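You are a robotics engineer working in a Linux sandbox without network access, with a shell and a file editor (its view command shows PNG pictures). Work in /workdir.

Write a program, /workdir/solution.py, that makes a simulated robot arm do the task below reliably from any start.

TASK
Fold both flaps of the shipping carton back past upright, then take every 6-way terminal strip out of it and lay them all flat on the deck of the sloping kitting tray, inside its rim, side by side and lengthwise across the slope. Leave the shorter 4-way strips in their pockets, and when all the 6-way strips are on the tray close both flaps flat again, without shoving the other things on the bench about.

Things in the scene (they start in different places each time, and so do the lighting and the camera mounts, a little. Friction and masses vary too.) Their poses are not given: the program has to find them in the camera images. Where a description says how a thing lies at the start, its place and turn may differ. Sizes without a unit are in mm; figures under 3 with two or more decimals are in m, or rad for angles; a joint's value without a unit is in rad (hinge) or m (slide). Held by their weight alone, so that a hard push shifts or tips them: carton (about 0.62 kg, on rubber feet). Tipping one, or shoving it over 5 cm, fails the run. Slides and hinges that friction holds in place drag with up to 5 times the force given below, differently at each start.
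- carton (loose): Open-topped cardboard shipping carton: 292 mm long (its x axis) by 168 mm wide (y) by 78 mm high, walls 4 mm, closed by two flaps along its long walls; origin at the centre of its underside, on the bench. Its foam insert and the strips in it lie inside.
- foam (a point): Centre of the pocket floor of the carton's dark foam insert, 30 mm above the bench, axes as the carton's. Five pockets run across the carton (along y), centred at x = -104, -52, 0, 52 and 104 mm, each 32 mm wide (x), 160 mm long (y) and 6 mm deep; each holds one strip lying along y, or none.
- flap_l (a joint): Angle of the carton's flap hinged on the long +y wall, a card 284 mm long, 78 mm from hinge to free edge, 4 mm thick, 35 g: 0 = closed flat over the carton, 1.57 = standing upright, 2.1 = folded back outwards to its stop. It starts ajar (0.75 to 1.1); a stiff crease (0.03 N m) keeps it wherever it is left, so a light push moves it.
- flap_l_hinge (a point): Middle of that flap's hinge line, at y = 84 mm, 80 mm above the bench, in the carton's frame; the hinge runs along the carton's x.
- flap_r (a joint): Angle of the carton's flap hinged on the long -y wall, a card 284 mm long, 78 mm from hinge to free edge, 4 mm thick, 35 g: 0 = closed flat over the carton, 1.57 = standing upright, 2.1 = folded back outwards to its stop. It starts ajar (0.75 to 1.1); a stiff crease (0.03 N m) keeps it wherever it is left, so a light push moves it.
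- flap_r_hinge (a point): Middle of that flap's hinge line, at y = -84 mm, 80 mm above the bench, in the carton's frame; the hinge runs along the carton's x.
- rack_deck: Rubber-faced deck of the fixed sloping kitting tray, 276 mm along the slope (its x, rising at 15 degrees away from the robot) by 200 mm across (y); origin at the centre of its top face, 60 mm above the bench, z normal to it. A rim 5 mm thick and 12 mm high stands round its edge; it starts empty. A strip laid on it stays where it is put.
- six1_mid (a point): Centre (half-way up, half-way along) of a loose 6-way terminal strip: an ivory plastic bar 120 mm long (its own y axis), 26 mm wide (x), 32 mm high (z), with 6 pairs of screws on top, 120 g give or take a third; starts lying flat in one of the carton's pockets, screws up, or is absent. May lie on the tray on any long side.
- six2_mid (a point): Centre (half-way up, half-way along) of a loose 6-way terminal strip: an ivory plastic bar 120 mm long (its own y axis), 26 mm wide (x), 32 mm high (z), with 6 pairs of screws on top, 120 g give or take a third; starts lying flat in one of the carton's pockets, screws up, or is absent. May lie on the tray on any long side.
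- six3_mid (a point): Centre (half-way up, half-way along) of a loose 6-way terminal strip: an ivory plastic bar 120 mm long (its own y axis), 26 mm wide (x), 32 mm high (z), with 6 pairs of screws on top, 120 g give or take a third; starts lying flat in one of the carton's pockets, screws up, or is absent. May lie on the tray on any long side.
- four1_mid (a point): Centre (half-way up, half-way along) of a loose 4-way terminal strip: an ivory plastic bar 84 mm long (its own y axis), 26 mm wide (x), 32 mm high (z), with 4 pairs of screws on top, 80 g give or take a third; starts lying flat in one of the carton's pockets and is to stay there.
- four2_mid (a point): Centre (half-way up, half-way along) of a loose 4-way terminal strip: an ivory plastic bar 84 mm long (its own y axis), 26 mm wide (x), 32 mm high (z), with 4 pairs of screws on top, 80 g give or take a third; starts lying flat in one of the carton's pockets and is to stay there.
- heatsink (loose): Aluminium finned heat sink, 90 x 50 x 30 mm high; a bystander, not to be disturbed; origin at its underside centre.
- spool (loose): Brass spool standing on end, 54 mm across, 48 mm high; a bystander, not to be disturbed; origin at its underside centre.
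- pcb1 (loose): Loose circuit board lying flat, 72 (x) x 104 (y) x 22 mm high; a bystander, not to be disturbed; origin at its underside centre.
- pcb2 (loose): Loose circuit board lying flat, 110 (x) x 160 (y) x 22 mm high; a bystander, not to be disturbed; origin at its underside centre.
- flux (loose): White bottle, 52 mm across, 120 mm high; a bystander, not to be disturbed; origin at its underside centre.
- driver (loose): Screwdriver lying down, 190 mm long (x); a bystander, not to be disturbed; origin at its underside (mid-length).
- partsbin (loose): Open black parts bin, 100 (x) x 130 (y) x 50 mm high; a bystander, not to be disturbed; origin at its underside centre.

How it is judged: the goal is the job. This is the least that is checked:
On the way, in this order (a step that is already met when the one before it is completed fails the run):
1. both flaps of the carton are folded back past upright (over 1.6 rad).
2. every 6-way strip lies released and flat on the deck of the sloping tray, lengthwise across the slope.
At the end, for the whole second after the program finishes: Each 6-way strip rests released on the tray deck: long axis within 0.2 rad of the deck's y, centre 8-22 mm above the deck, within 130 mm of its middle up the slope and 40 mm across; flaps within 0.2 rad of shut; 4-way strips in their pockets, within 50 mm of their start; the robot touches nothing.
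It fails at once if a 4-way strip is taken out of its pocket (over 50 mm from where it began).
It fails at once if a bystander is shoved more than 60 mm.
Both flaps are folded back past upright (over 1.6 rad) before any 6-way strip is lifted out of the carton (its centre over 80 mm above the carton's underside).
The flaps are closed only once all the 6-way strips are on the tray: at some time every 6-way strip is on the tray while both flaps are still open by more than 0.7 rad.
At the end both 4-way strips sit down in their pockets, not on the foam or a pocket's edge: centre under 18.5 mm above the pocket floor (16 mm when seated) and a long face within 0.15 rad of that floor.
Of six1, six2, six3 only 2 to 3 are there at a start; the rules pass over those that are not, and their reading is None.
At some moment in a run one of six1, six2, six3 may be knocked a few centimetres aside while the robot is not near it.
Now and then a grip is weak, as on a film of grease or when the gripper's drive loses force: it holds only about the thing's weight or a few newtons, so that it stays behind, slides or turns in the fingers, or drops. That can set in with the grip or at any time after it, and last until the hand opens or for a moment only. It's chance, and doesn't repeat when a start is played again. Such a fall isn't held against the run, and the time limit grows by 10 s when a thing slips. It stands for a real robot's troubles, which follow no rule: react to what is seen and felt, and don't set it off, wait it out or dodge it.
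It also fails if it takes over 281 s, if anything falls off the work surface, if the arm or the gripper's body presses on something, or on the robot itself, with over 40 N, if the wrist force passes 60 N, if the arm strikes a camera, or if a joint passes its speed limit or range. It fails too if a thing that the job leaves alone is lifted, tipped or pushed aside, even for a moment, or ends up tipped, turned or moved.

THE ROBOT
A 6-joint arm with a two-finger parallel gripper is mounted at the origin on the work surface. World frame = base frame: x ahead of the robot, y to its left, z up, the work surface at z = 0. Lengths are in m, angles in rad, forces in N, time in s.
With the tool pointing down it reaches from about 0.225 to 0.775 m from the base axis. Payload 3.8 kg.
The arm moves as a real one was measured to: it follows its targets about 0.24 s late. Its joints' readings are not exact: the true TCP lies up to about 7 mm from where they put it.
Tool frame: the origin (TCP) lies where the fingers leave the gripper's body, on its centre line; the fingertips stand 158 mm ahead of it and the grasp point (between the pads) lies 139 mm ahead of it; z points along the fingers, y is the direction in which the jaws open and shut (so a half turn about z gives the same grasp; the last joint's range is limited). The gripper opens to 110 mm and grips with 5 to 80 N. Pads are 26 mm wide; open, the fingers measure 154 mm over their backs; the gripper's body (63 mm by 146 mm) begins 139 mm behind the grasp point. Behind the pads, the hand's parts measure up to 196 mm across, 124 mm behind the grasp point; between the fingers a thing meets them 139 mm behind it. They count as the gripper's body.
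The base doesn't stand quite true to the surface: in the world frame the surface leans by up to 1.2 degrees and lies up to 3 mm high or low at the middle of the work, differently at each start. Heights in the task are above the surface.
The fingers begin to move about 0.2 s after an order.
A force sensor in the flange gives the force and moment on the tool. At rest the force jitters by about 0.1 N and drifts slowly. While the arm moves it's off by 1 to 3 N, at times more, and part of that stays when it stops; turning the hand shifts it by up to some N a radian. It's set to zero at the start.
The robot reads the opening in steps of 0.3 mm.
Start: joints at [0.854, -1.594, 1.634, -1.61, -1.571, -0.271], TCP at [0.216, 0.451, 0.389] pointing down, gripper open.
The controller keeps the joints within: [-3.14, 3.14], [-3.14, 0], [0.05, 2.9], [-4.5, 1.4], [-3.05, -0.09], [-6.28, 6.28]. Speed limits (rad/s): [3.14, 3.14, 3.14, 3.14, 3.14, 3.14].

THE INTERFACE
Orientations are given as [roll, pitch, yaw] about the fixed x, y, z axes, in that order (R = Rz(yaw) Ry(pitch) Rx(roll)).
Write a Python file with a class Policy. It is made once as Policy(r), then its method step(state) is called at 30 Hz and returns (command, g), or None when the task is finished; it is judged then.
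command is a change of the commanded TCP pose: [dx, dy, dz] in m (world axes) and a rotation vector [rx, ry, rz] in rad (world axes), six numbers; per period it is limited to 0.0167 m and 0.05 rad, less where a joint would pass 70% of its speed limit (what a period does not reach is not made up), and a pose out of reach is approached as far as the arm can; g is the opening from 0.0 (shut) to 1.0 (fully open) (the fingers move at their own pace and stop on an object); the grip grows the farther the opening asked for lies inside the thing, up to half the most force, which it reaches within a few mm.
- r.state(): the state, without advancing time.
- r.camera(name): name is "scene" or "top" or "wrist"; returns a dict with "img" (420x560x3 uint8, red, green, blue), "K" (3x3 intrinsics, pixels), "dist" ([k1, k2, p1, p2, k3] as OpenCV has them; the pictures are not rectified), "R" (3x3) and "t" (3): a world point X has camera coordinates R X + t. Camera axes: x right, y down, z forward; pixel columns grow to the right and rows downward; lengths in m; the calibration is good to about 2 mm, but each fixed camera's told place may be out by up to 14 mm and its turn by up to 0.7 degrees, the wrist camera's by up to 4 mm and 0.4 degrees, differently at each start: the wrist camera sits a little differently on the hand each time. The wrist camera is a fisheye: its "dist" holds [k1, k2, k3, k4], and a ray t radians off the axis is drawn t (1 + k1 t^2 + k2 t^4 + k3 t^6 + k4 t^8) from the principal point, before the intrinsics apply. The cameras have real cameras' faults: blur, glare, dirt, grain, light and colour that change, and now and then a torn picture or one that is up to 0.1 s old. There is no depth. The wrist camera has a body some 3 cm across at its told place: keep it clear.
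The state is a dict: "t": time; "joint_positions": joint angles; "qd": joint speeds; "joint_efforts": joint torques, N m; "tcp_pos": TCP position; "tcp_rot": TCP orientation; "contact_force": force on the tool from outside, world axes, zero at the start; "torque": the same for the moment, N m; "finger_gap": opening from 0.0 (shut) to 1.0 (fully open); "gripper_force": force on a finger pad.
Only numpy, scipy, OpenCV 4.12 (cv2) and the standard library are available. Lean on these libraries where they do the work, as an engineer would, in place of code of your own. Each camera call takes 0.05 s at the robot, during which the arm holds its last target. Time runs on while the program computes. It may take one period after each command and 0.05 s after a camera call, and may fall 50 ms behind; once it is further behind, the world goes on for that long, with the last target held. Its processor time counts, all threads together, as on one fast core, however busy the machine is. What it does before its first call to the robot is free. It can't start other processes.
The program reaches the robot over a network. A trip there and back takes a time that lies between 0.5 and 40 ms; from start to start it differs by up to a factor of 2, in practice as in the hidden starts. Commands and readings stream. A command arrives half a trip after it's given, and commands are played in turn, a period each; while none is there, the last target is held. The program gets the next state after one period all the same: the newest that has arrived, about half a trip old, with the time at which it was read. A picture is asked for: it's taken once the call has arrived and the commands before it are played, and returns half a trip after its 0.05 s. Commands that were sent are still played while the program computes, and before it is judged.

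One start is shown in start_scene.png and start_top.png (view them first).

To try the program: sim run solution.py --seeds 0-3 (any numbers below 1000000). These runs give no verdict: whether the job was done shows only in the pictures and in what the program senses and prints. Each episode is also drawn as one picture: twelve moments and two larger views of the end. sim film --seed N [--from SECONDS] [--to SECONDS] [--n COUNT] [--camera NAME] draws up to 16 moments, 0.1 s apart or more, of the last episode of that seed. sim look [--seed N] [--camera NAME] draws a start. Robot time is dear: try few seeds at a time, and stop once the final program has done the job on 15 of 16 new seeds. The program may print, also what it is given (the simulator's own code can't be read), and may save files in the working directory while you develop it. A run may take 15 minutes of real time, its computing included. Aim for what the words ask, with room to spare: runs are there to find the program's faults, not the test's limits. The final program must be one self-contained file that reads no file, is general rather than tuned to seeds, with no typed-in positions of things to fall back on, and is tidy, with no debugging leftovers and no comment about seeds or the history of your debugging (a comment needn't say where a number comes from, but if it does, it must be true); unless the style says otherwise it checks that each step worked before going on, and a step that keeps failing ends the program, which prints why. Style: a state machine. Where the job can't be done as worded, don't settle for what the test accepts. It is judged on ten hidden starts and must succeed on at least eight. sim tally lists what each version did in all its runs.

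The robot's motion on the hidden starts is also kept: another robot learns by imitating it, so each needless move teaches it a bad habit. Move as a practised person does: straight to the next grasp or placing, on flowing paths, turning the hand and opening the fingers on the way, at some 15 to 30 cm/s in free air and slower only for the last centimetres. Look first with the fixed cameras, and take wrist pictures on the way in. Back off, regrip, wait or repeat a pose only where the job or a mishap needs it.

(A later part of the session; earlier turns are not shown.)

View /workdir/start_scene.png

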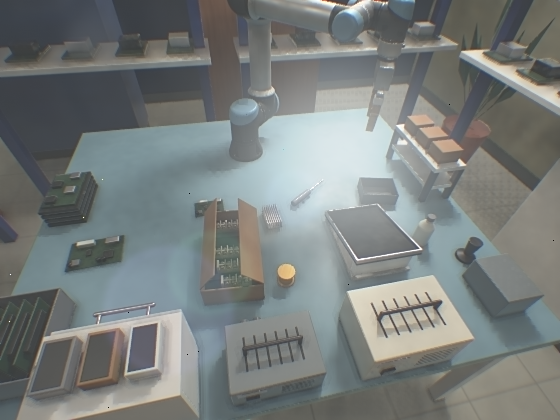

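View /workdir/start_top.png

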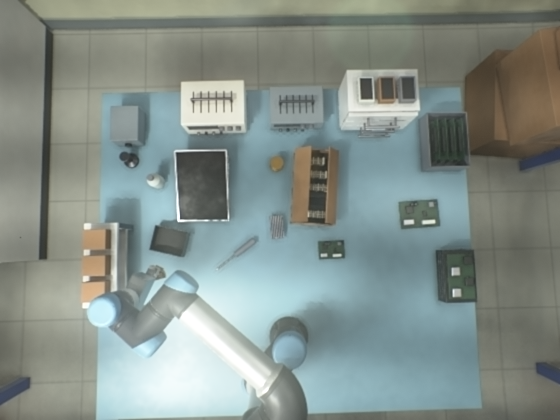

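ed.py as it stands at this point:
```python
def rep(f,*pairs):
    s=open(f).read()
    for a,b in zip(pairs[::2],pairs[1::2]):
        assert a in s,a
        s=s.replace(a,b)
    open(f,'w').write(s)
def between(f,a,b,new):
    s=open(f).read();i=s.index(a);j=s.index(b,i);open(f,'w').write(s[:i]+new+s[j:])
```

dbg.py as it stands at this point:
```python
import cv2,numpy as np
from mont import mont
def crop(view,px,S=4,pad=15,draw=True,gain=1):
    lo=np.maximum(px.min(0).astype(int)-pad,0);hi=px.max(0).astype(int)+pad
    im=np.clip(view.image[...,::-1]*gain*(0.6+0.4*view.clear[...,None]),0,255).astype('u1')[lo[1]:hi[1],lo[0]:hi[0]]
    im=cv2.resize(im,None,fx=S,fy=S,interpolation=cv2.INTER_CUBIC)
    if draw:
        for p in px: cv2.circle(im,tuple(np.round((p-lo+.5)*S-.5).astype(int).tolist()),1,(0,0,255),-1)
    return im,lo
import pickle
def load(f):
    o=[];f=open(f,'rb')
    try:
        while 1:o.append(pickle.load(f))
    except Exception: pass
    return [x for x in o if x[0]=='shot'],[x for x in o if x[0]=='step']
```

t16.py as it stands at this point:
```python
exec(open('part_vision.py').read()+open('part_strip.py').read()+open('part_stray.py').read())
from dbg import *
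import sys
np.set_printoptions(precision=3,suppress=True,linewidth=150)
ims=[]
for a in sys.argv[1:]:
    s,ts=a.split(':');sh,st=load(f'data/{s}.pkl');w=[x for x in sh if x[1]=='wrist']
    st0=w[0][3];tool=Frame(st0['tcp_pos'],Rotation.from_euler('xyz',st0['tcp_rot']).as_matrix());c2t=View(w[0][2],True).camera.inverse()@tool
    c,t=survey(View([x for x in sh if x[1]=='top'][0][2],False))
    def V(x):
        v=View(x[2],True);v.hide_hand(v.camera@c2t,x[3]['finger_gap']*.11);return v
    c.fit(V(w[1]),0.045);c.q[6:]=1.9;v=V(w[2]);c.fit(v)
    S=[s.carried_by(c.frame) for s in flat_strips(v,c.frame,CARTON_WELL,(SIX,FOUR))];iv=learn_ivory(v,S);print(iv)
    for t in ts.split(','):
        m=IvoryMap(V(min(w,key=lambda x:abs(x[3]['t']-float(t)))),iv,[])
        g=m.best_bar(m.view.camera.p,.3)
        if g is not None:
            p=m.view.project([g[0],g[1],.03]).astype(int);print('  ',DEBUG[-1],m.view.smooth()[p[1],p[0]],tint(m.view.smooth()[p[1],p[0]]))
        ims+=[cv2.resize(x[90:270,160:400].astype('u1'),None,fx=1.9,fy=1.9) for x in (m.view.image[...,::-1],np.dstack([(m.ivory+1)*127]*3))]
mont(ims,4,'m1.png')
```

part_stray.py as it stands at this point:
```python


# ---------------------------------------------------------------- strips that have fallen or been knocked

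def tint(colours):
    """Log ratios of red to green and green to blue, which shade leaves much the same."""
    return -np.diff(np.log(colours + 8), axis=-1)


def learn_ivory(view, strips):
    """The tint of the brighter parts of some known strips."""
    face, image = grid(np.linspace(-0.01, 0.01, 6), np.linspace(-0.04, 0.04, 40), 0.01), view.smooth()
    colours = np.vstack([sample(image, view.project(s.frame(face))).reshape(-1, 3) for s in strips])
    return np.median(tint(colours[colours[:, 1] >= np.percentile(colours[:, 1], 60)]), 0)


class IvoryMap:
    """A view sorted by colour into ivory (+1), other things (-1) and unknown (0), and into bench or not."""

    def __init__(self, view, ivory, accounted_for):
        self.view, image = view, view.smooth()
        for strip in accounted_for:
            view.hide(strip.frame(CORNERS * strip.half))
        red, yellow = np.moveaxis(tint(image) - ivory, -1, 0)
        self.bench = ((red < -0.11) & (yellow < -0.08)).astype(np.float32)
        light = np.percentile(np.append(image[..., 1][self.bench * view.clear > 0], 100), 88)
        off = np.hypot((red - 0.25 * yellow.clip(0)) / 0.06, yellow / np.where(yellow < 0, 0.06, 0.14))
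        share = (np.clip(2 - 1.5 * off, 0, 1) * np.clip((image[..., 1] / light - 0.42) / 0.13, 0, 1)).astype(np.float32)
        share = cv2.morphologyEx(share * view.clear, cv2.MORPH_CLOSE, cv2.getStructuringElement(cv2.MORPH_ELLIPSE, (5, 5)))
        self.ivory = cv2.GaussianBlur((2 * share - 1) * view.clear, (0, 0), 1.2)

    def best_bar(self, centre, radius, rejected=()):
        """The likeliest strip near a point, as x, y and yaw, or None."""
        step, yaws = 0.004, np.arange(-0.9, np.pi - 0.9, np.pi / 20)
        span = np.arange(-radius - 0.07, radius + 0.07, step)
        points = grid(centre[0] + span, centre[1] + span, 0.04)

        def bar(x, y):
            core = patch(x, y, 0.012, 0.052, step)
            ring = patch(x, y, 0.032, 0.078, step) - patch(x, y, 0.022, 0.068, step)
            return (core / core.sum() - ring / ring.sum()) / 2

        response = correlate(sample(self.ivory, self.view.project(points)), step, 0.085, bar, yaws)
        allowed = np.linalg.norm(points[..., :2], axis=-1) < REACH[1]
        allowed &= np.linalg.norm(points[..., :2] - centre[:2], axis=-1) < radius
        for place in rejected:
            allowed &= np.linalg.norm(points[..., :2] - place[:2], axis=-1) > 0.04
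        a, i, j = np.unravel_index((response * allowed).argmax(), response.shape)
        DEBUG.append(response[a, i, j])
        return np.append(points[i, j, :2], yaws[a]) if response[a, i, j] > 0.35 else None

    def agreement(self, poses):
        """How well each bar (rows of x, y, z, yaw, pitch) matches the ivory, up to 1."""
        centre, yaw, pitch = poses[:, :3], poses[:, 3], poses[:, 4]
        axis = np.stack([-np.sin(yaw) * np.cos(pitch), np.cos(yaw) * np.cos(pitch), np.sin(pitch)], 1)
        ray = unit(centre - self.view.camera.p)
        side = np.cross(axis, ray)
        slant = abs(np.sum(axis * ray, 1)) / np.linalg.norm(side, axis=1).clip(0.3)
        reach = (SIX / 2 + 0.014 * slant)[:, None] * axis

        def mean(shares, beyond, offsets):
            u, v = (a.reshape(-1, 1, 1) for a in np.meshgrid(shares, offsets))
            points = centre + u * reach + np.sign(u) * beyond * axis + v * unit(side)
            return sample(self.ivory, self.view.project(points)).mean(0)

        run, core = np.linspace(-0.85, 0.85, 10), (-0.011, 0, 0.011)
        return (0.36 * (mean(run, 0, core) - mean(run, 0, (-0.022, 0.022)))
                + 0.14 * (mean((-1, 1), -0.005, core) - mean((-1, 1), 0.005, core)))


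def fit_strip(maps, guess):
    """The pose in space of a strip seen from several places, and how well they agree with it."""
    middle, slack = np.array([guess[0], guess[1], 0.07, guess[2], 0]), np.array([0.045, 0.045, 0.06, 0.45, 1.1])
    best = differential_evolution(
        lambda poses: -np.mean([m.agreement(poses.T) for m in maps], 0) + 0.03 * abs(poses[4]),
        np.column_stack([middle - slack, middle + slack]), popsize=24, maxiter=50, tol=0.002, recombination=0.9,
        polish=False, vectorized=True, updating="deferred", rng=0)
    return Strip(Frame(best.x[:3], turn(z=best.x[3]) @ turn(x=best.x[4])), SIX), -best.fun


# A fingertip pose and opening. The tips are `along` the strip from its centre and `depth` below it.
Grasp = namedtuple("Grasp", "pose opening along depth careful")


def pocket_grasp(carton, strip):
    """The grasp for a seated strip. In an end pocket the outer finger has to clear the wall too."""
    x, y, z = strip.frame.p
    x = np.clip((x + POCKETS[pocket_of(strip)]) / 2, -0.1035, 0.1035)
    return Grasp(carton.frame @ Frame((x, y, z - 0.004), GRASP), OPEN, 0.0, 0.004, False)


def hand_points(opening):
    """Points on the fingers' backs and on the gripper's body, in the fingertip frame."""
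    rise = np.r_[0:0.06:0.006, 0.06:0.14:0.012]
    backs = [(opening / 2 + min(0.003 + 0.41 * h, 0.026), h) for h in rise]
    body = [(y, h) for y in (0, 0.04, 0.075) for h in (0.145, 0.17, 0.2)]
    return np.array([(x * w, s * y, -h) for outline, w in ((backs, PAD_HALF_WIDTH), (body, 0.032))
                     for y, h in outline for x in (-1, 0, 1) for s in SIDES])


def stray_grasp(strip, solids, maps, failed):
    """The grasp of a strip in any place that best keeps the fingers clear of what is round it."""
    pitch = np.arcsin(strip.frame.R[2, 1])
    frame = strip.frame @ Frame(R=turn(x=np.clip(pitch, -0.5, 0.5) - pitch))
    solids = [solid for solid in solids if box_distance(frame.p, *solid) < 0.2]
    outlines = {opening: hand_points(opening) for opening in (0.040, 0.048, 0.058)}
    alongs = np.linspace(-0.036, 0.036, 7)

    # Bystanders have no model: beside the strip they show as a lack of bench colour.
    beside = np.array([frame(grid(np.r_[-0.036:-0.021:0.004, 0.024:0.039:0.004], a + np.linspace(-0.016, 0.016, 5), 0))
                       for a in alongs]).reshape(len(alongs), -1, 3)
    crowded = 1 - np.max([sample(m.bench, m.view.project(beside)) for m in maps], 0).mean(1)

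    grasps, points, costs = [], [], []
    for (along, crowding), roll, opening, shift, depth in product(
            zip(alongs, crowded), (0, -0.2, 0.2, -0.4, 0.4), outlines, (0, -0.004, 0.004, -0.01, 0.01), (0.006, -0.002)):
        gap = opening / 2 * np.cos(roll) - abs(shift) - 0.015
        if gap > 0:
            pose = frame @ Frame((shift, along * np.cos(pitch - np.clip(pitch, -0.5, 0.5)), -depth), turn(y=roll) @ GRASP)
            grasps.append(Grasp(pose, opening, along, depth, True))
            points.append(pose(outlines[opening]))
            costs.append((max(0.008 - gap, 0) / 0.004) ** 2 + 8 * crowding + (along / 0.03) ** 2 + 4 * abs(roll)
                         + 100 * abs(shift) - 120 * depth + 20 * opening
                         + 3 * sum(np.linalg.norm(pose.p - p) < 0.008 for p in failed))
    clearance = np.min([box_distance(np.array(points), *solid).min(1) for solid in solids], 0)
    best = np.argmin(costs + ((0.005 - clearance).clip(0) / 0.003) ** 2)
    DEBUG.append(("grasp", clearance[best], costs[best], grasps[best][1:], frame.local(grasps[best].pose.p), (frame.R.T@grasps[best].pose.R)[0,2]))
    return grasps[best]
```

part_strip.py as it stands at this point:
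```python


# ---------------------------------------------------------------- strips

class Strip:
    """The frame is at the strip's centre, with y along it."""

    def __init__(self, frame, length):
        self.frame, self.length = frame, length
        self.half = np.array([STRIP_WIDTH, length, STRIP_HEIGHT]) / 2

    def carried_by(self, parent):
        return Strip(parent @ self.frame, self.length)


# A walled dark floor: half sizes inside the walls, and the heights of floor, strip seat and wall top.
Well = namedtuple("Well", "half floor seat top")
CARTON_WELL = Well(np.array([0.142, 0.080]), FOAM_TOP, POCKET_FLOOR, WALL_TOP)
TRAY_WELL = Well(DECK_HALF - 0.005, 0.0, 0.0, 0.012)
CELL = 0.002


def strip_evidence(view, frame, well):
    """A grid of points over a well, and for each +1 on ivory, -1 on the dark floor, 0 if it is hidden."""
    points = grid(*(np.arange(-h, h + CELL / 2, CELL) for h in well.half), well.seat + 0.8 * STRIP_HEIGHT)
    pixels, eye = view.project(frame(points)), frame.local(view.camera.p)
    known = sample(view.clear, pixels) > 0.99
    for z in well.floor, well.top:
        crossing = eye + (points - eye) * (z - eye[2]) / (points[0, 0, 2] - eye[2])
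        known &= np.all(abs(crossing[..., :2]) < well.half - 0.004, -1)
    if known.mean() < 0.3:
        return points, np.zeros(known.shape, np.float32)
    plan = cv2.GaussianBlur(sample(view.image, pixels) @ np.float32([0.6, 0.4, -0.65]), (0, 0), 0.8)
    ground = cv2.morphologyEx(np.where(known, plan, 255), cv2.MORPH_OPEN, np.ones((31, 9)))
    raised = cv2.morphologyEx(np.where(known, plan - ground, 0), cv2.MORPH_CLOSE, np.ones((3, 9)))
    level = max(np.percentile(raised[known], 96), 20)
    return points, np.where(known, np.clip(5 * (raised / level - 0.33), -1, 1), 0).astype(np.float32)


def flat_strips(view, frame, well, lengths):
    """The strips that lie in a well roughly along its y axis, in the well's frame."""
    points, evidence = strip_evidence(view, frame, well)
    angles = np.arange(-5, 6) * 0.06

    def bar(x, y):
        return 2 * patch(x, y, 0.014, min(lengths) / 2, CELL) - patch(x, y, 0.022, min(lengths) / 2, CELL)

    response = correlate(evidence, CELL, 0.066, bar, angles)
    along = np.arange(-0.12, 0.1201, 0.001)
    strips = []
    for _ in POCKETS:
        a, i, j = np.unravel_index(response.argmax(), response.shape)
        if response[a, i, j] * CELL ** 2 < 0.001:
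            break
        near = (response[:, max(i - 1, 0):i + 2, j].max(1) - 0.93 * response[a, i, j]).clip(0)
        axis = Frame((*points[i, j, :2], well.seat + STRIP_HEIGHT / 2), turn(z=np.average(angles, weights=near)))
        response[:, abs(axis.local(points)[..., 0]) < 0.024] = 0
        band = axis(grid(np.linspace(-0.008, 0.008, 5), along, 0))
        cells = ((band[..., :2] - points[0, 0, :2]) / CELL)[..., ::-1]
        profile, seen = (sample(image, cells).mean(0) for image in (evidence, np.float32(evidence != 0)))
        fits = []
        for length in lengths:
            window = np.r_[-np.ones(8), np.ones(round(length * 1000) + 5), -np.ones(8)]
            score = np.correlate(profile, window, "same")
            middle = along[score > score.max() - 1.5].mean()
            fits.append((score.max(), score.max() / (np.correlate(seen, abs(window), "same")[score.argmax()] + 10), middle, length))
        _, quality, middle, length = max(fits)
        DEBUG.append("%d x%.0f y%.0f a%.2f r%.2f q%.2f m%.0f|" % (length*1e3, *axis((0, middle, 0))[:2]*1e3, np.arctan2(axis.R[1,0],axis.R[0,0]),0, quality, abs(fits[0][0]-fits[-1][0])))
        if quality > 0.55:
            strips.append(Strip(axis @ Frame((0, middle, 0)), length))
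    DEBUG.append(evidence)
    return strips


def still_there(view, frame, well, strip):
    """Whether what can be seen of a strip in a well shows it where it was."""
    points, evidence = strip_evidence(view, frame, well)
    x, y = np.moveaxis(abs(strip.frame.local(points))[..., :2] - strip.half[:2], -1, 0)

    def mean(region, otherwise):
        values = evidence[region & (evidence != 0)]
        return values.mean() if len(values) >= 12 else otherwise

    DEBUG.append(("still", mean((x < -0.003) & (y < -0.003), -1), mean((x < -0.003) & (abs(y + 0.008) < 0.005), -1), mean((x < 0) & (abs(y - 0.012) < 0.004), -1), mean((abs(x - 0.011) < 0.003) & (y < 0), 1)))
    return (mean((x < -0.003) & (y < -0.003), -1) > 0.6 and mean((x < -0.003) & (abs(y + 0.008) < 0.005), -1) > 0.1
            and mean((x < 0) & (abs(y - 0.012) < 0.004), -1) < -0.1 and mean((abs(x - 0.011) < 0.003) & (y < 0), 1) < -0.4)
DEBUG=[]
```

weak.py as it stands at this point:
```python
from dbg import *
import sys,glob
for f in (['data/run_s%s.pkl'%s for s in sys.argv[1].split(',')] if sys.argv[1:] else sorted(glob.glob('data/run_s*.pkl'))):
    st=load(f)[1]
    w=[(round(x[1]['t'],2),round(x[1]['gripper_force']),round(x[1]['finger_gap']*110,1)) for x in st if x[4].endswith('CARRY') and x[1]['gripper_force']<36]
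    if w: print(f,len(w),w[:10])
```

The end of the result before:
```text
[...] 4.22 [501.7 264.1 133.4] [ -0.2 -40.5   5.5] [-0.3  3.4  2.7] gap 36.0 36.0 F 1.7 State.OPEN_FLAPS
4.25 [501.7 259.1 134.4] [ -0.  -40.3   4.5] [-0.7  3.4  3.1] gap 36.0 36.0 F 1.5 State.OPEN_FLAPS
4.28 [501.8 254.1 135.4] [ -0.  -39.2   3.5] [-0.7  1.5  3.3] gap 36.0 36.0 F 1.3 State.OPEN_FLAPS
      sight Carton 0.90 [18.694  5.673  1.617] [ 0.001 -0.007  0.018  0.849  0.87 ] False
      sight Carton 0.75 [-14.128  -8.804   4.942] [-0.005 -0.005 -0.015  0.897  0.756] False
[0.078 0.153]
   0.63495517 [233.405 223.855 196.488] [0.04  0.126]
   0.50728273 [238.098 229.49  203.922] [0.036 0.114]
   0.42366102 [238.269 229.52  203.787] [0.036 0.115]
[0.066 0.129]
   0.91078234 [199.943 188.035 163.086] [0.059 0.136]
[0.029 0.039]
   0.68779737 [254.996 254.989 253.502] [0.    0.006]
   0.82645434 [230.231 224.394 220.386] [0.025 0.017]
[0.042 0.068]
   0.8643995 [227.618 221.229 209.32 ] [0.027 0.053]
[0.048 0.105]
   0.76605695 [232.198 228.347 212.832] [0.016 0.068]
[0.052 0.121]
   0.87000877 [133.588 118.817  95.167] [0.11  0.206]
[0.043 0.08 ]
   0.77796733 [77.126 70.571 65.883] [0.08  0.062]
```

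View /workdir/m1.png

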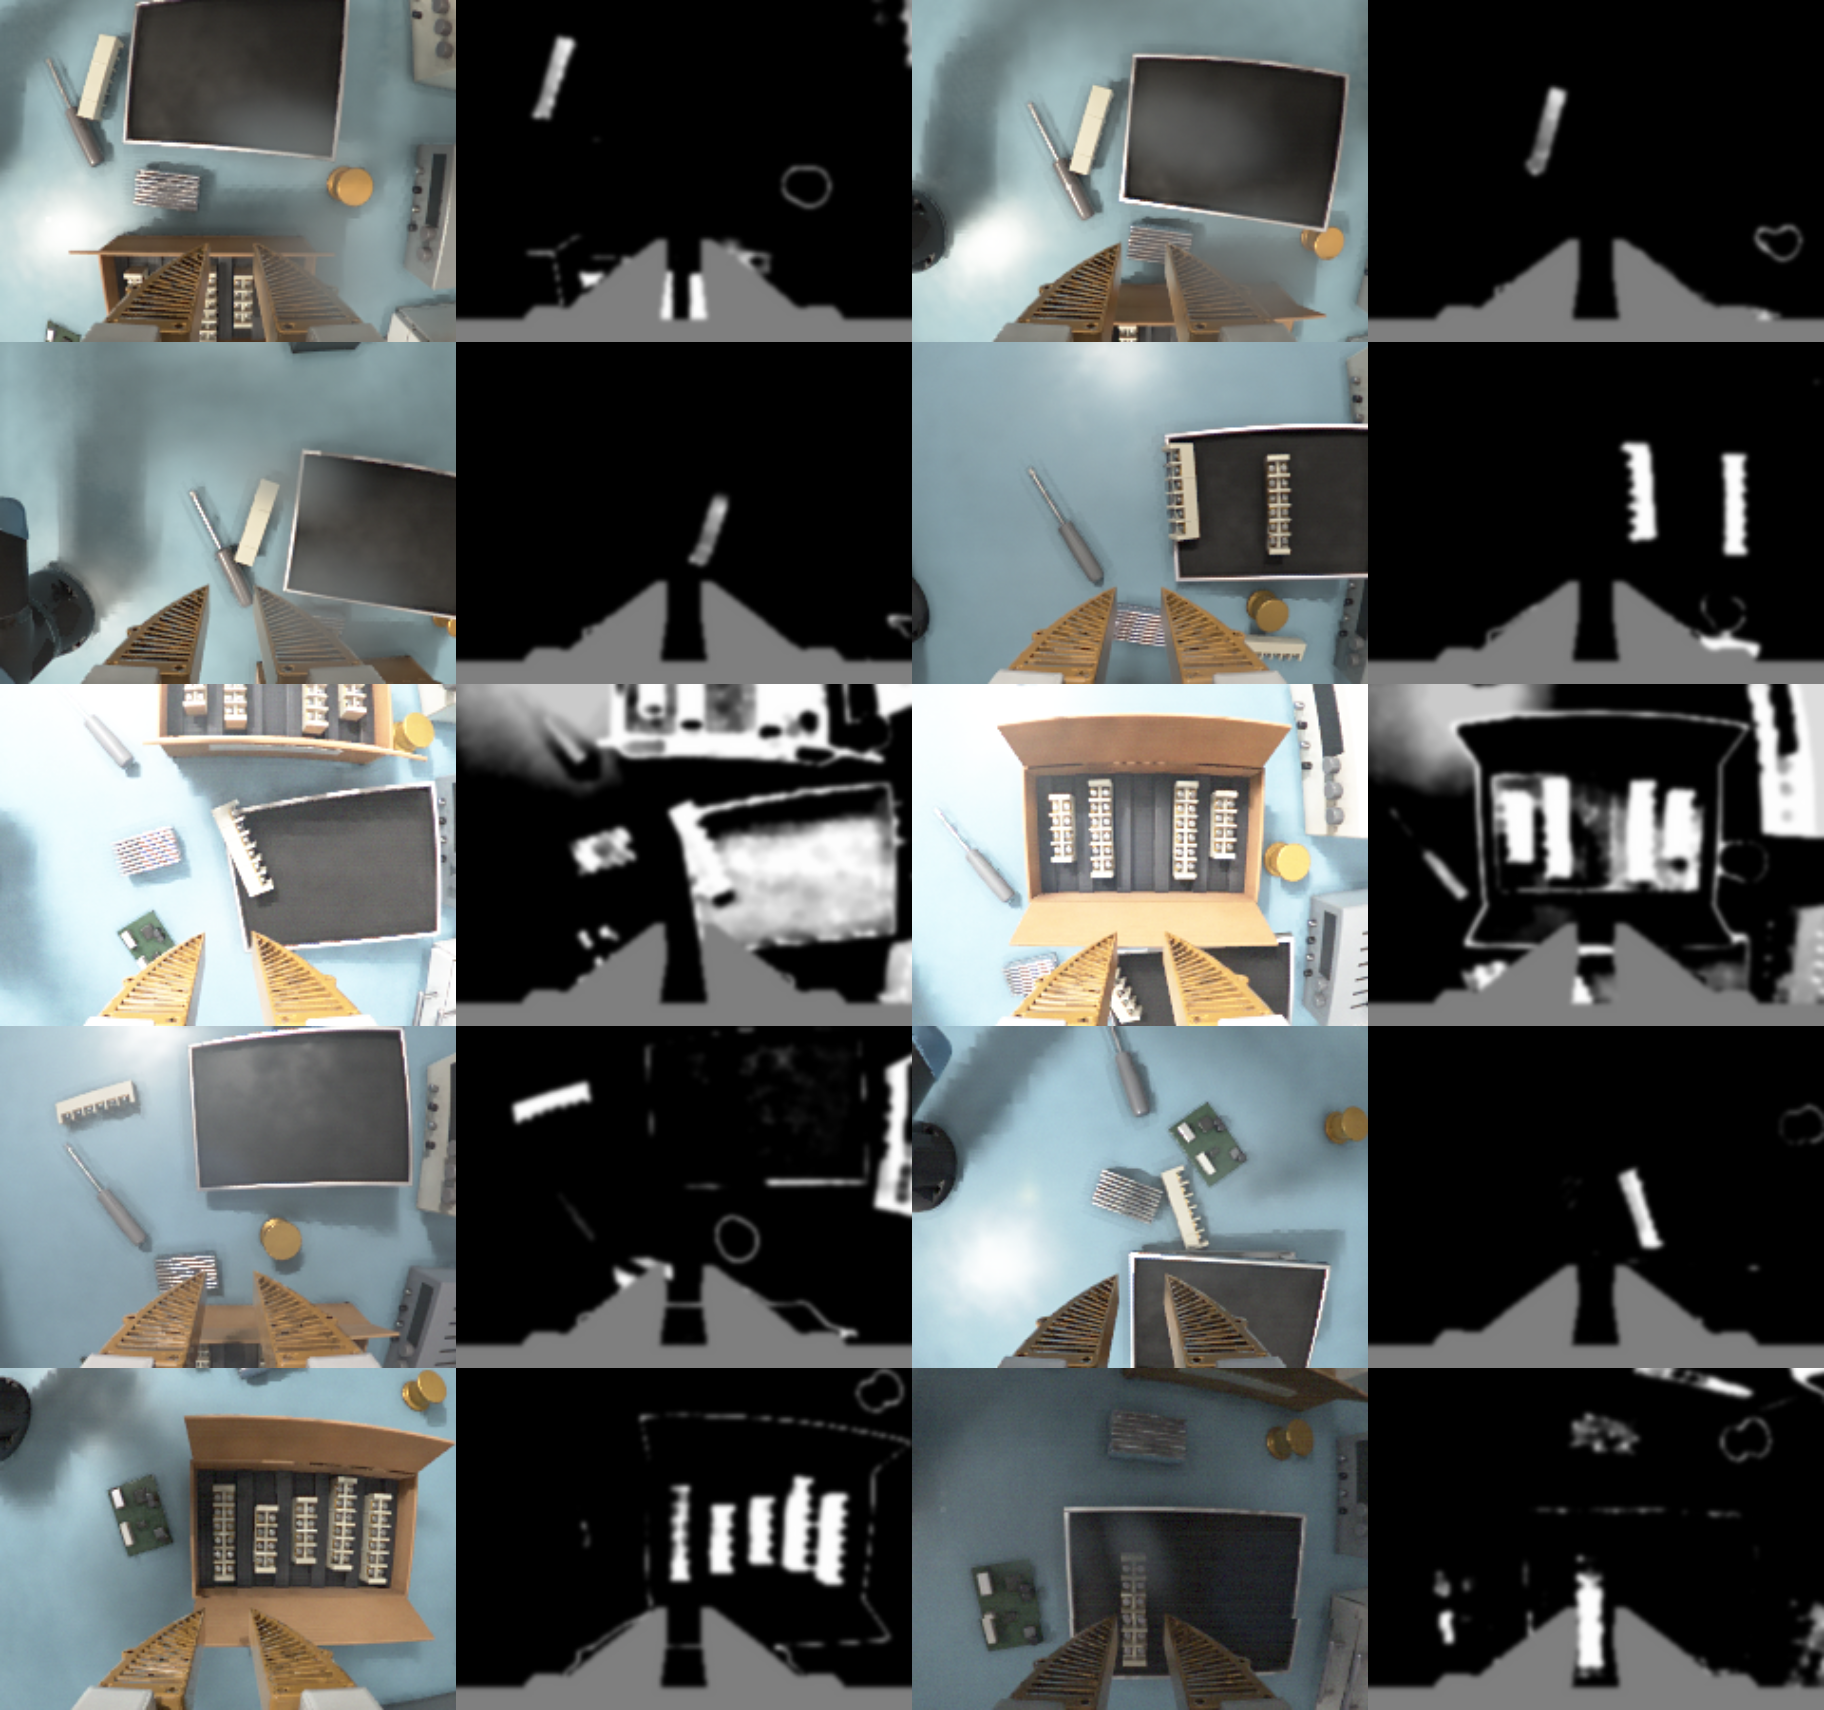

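```bash
cd /workdir; python3 - <<'E'
from ed import *
f='part_stray.py'
between(f,"        red, yellow = np.moveaxis","        share = cv2.morphologyEx",'''        (red, yellow), green = np.moveaxis(tint(image), -1, 0), image[..., 1]
        self.bench = ((red < ivory[0] - 0.11) & (yellow < ivory[1] - 0.08)).astype(np.float32)
        light = np.percentile(np.append(green[self.bench * view.clear > 0], 100), 88)
        hue = (ramp(yellow / ivory[1], 0.25, 0.5) * ramp(yellow, 0.30, 0.22)
               * ramp(abs(red - ivory[0] - 0.4 * (yellow - ivory[1])), 0.06, 0.035))
        hue = np.maximum(hue, 0.8 * (image.min(-1) > 248))
        brightest = cv2.dilate(np.float32(hue * green), np.ones((31, 31))) + 1
        share = np.float32(hue * ramp(green / light, 0.42, 0.55)
                           * np.maximum(ramp(green / light, 0.58, 0.68), ramp(green / brightest, 0.48, 0.6)))
''')
rep(f,"    return np.median(tint(colours[colours[:, 1] >= np.percentile(colours[:, 1], 60)]), 0)","    return np.median(tint(colours[colours[:, 1] >= np.percentile(colours[:, 1], 60)]), 0).clip(0.02)")
rep('part_vision.py','def grid(','''def ramp(values, zero, one):
    return np.clip((values - zero) / (one - zero), 0, 1)


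def grid(''')
f='part_strip.py'
between(f,"    level = max(","    return points, np.where(known",'''    # Haze and shade dim some strips more than others, so each is judged by its own brightness.
    level = cv2.dilate(np.percentile(raised, 85, axis=1, keepdims=True), np.ones((17, 1)))
    level = level.clip(max(0.45 * np.percentile(raised[known], 96), 18))
''')
rep(f,"np.clip(5 * (raised / level - 0.33), -1, 1)","2 * ramp(raised / level, 0.16, 0.56) - 1",
"(y < -0.003), -1) > 0.6","(y < -0.003), -1) > 0.3","< 0.005), -1) > 0.1","< 0.005), -1) > -0.3","< 0.004), -1) < -0.1","< 0.004), -1) < -0.2")
E
python3 t16.py run_s31:14.8,15.8,17.7 run_s32:28 drop_s0:10.5,17 drop_s9:17 drop_s11:11 run_s33:10 run_s6:13.9 drop_s8:11 run_s2:6 >/dev/null
cat > t17.py <<'E'
exec(open('part_vision.py').read()+open('part_strip.py').read())
from dbg import *
import glob,sys
ims=[];QS=[]
for f in sorted(glob.glob('data/run_s*.pkl')):
    sh,st=load(f);w=[x for x in sh if x[1]=='wrist']
    st0=w[0][3];tool=Frame(st0['tcp_pos'],Rotation.from_euler('xyz',st0['tcp_rot']).as_matrix());c2t=View(w[0][2],True).camera.inverse()@tool
    c,t=survey(View([x for x in sh if x[1]=='top'][0][2],False))
    def V(x):
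        v=View(x[2],True);v.hide_hand(v.camera@c2t,x[3]['finger_gap']*.11);return v
    c.fit(V(w[1]),0.045);c.q[6:]=1.9;q=c.q.copy();o=[]
    for x in w[2:]:
        v=V(x);c.q=q.copy();e=c.frame.local(v.camera.p)
        if abs(e[1])>.1 or abs(e[0])>.11 or c.fit(v)<.6: continue
        DEBUG.clear();S=flat_strips(v,c.frame,CARTON_WELL,(SIX,FOUR));p=['.']*5
        for s in S:
            k=abs(POCKETS-s.frame.p[0]).argmin();p[k]='?' if abs(POCKETS[k]-s.frame.p[0])>.006 or abs(yaw_of(s.frame))>.11 else '64'[s.length==FOUR]
        o.append(''.join(p)+('*' if len(DEBUG)-1>len(S) else ''));QS+=[(float(d.split('q')[1][:4]),int(d.split('m')[1][:-1]),f[9:-4],round(x[3]['t'],1)) for d in DEBUG[:-1]]
        if p.count('4')!=2 or '?' in p or len(DEBUG)-1>len(S): ims+=[crop(v,c.visible_marks(v)[2],S=2,draw=False,pad=0)[0],cv2.resize(cv2.cvtColor(((DEBUG[-1].T[::-1]+1)*127).astype('u1'),cv2.COLOR_GRAY2BGR),None,fx=2.5,fy=2.5)]
    print(f[9:-4],*o)
print(sorted(QS)[:10]);print(sorted(QS,key=lambda x:x[1])[:10])
if ims: mont(ims[:24],4,'m2.png')
E
python3 t17.py
```

View /workdir/m1.png

```text
s1 .6464 ..4.4
s12 64664 .4..4
s13 66644 ...44*
s14 66644 ...44
s15 66464 .6464 ..464 ..4.4
s16 644.6 .44..
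s17 46466 4.466 4.4.6 4.4..
s18 46466 4.466 4.4..
s19 4664. 4..4.
s2 64466 64466 .4466 .4466 .44.6
s20 6.464 ?.4.4
s21 66.44 .6.44 ...44
s22 44666 44...*
s23 46664 4.664 4.664 4...4*
s24 6.644 ...44*
s3 64.46 .4.4.
s30 6.446 ..446* ..44.*
s31 46646 46646 46646 46644 4.646 4..4.* 4...6* 4..4. 4..4.
s32 46646 4.646
s33 64466 6446? 64466 .4466 .4466 .44.6 .44..
s34 446.6 ?4..6 44...*
s35 4.646 4..4.*
s4 66644 .6644 ..644 ...44
s5 4.466 4.4.6 4.4..
s6 6464. 6464. .464. .464. .46..*
[(0.19, 1, 's22', 27.7), (0.23, 6, 's13', 30.4), (0.3, 0, 's23', 27.6), (0.3, 1, 's24', 22.4), (0.31, 1, 's34', 18.4), (0.31, 2, 's30', 19.0), (0.31, 2, 's34', 18.4), (0.35, 6, 's13', 30.4), (0.35, 14, 's6', 23.9), (0.47, 14, 's31', 34.0)]
[(0.3, 0, 's23', 27.6), (0.19, 1, 's22', 27.7), (0.3, 1, 's24', 22.4), (0.31, 1, 's34', 18.4), (0.31, 2, 's30', 19.0), (0.31, 2, 's34', 18.4), (0.82, 4, 's23', 27.6), (0.87, 5, 's31', 27.5), (0.35, 6, 's13', 30.4), (0.23, 6, 's13', 30.4)]
```

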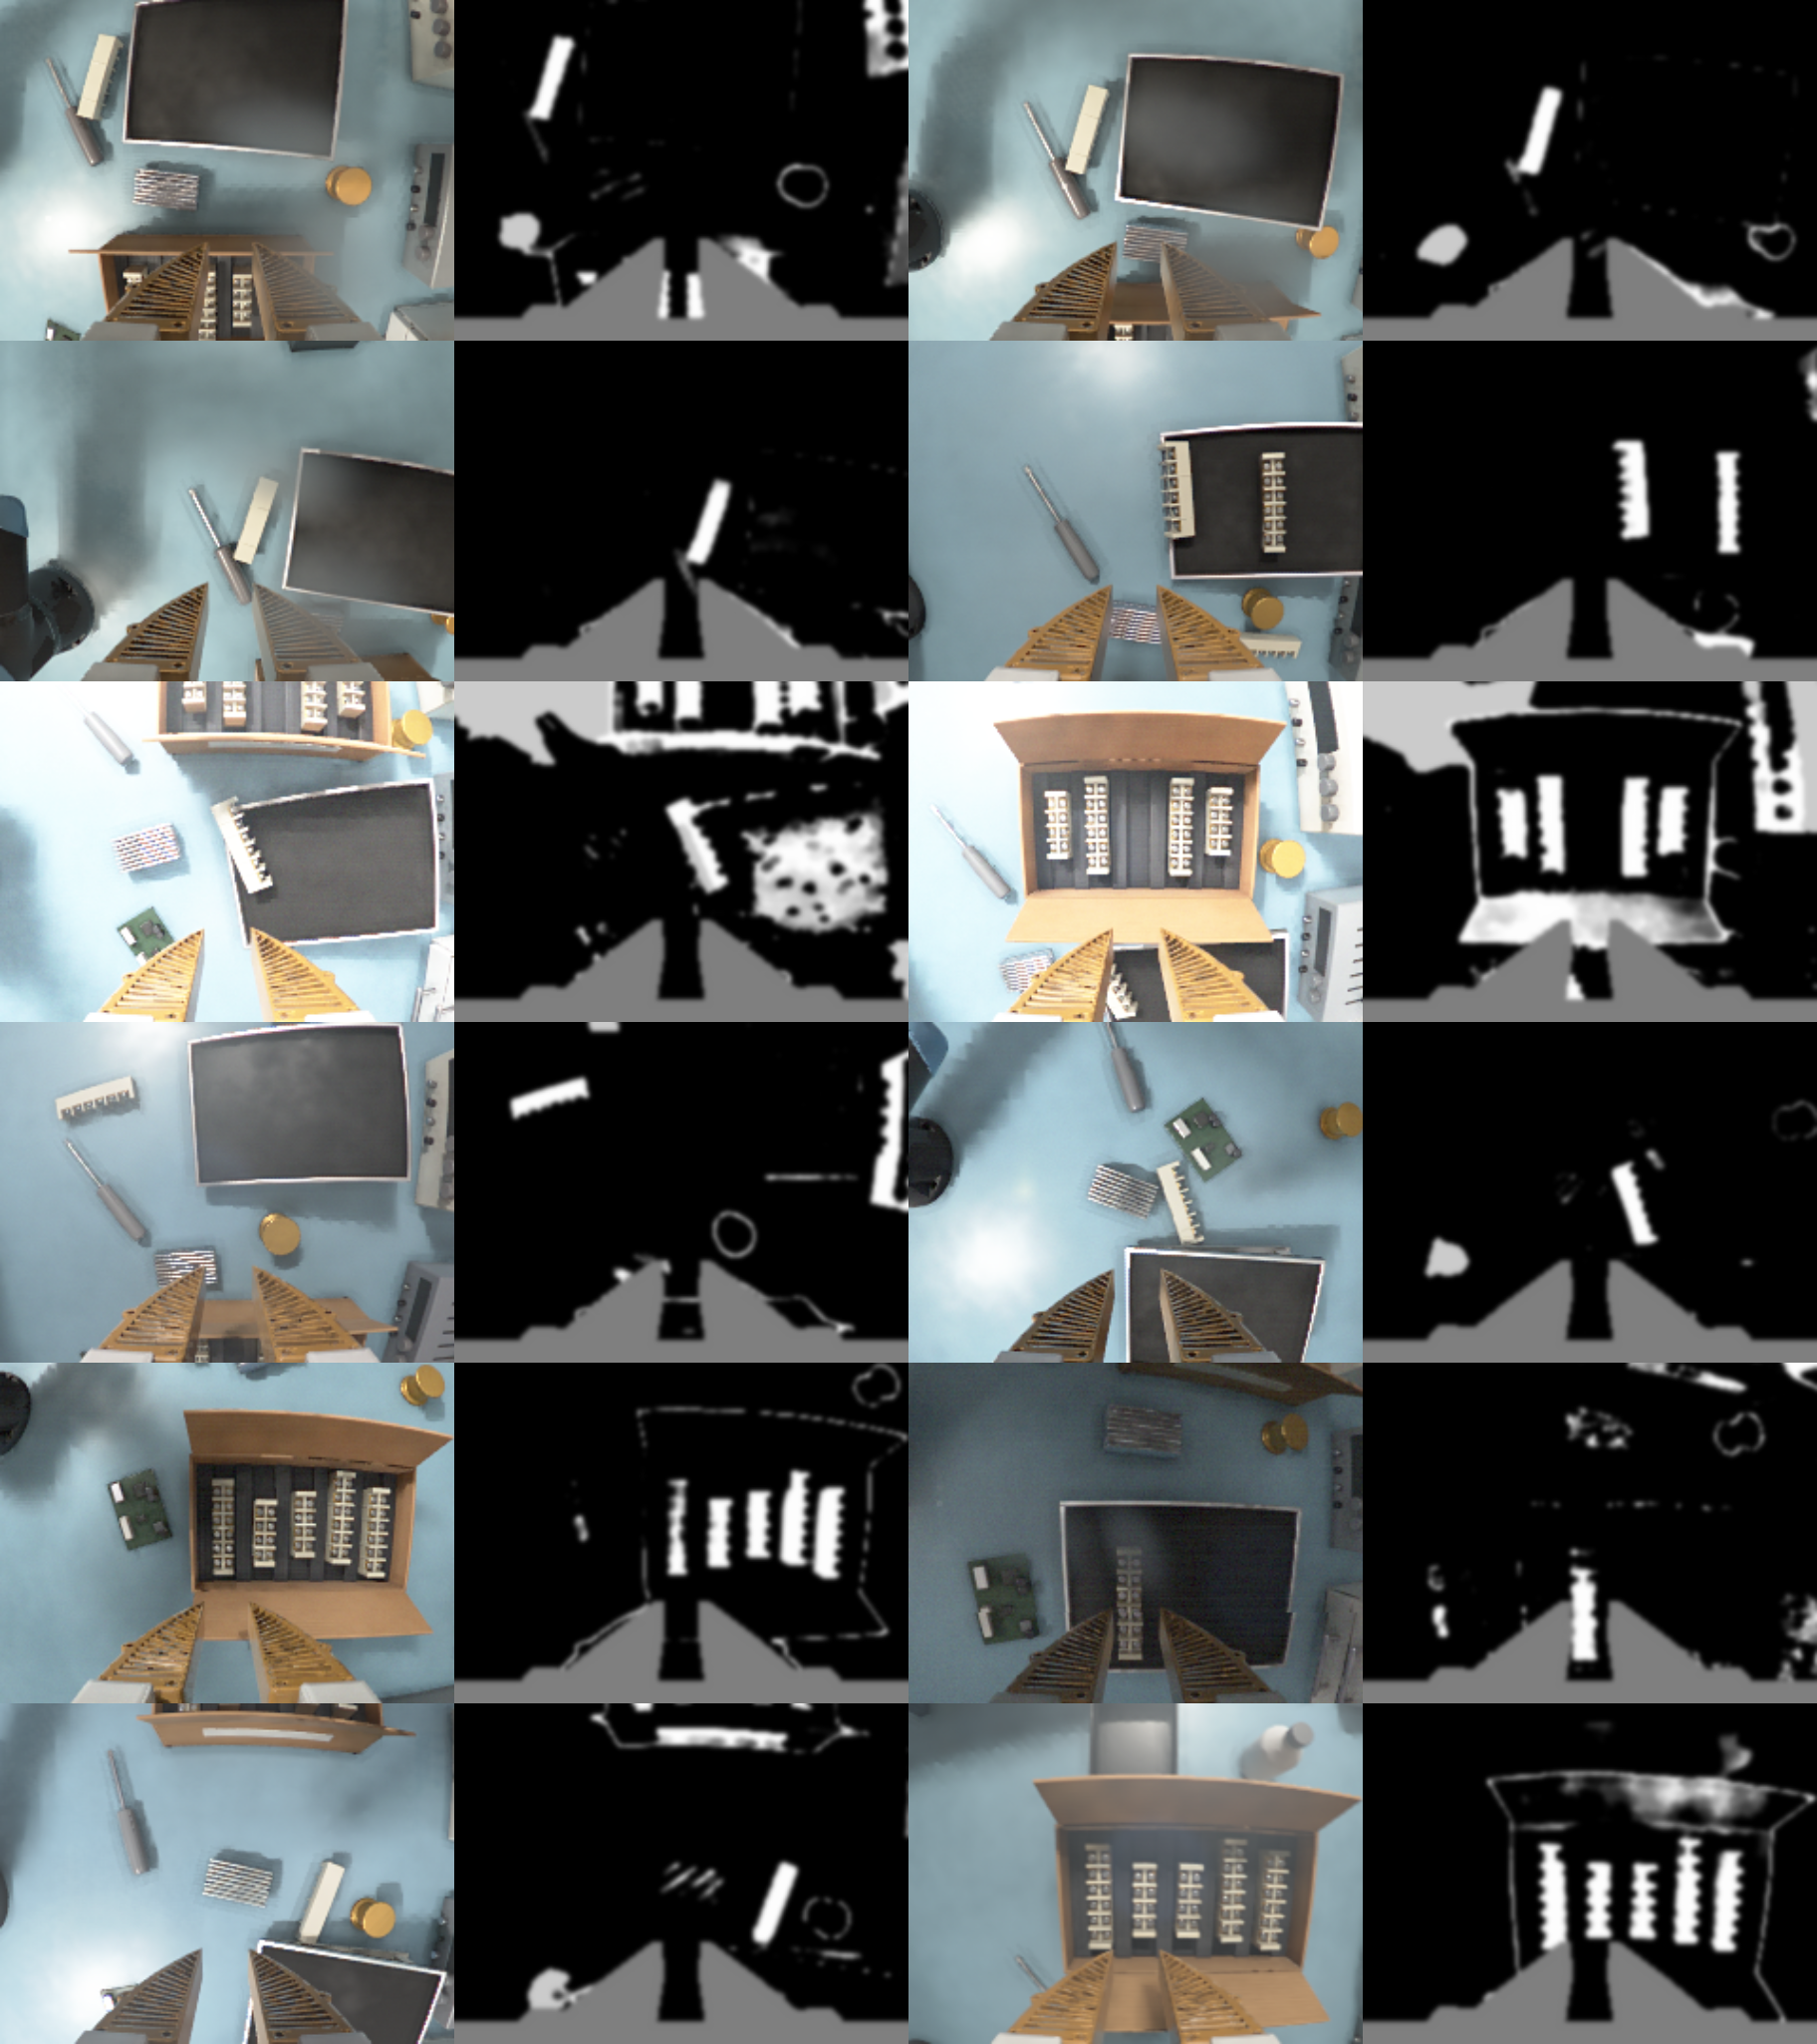

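View /workdir/m2.png

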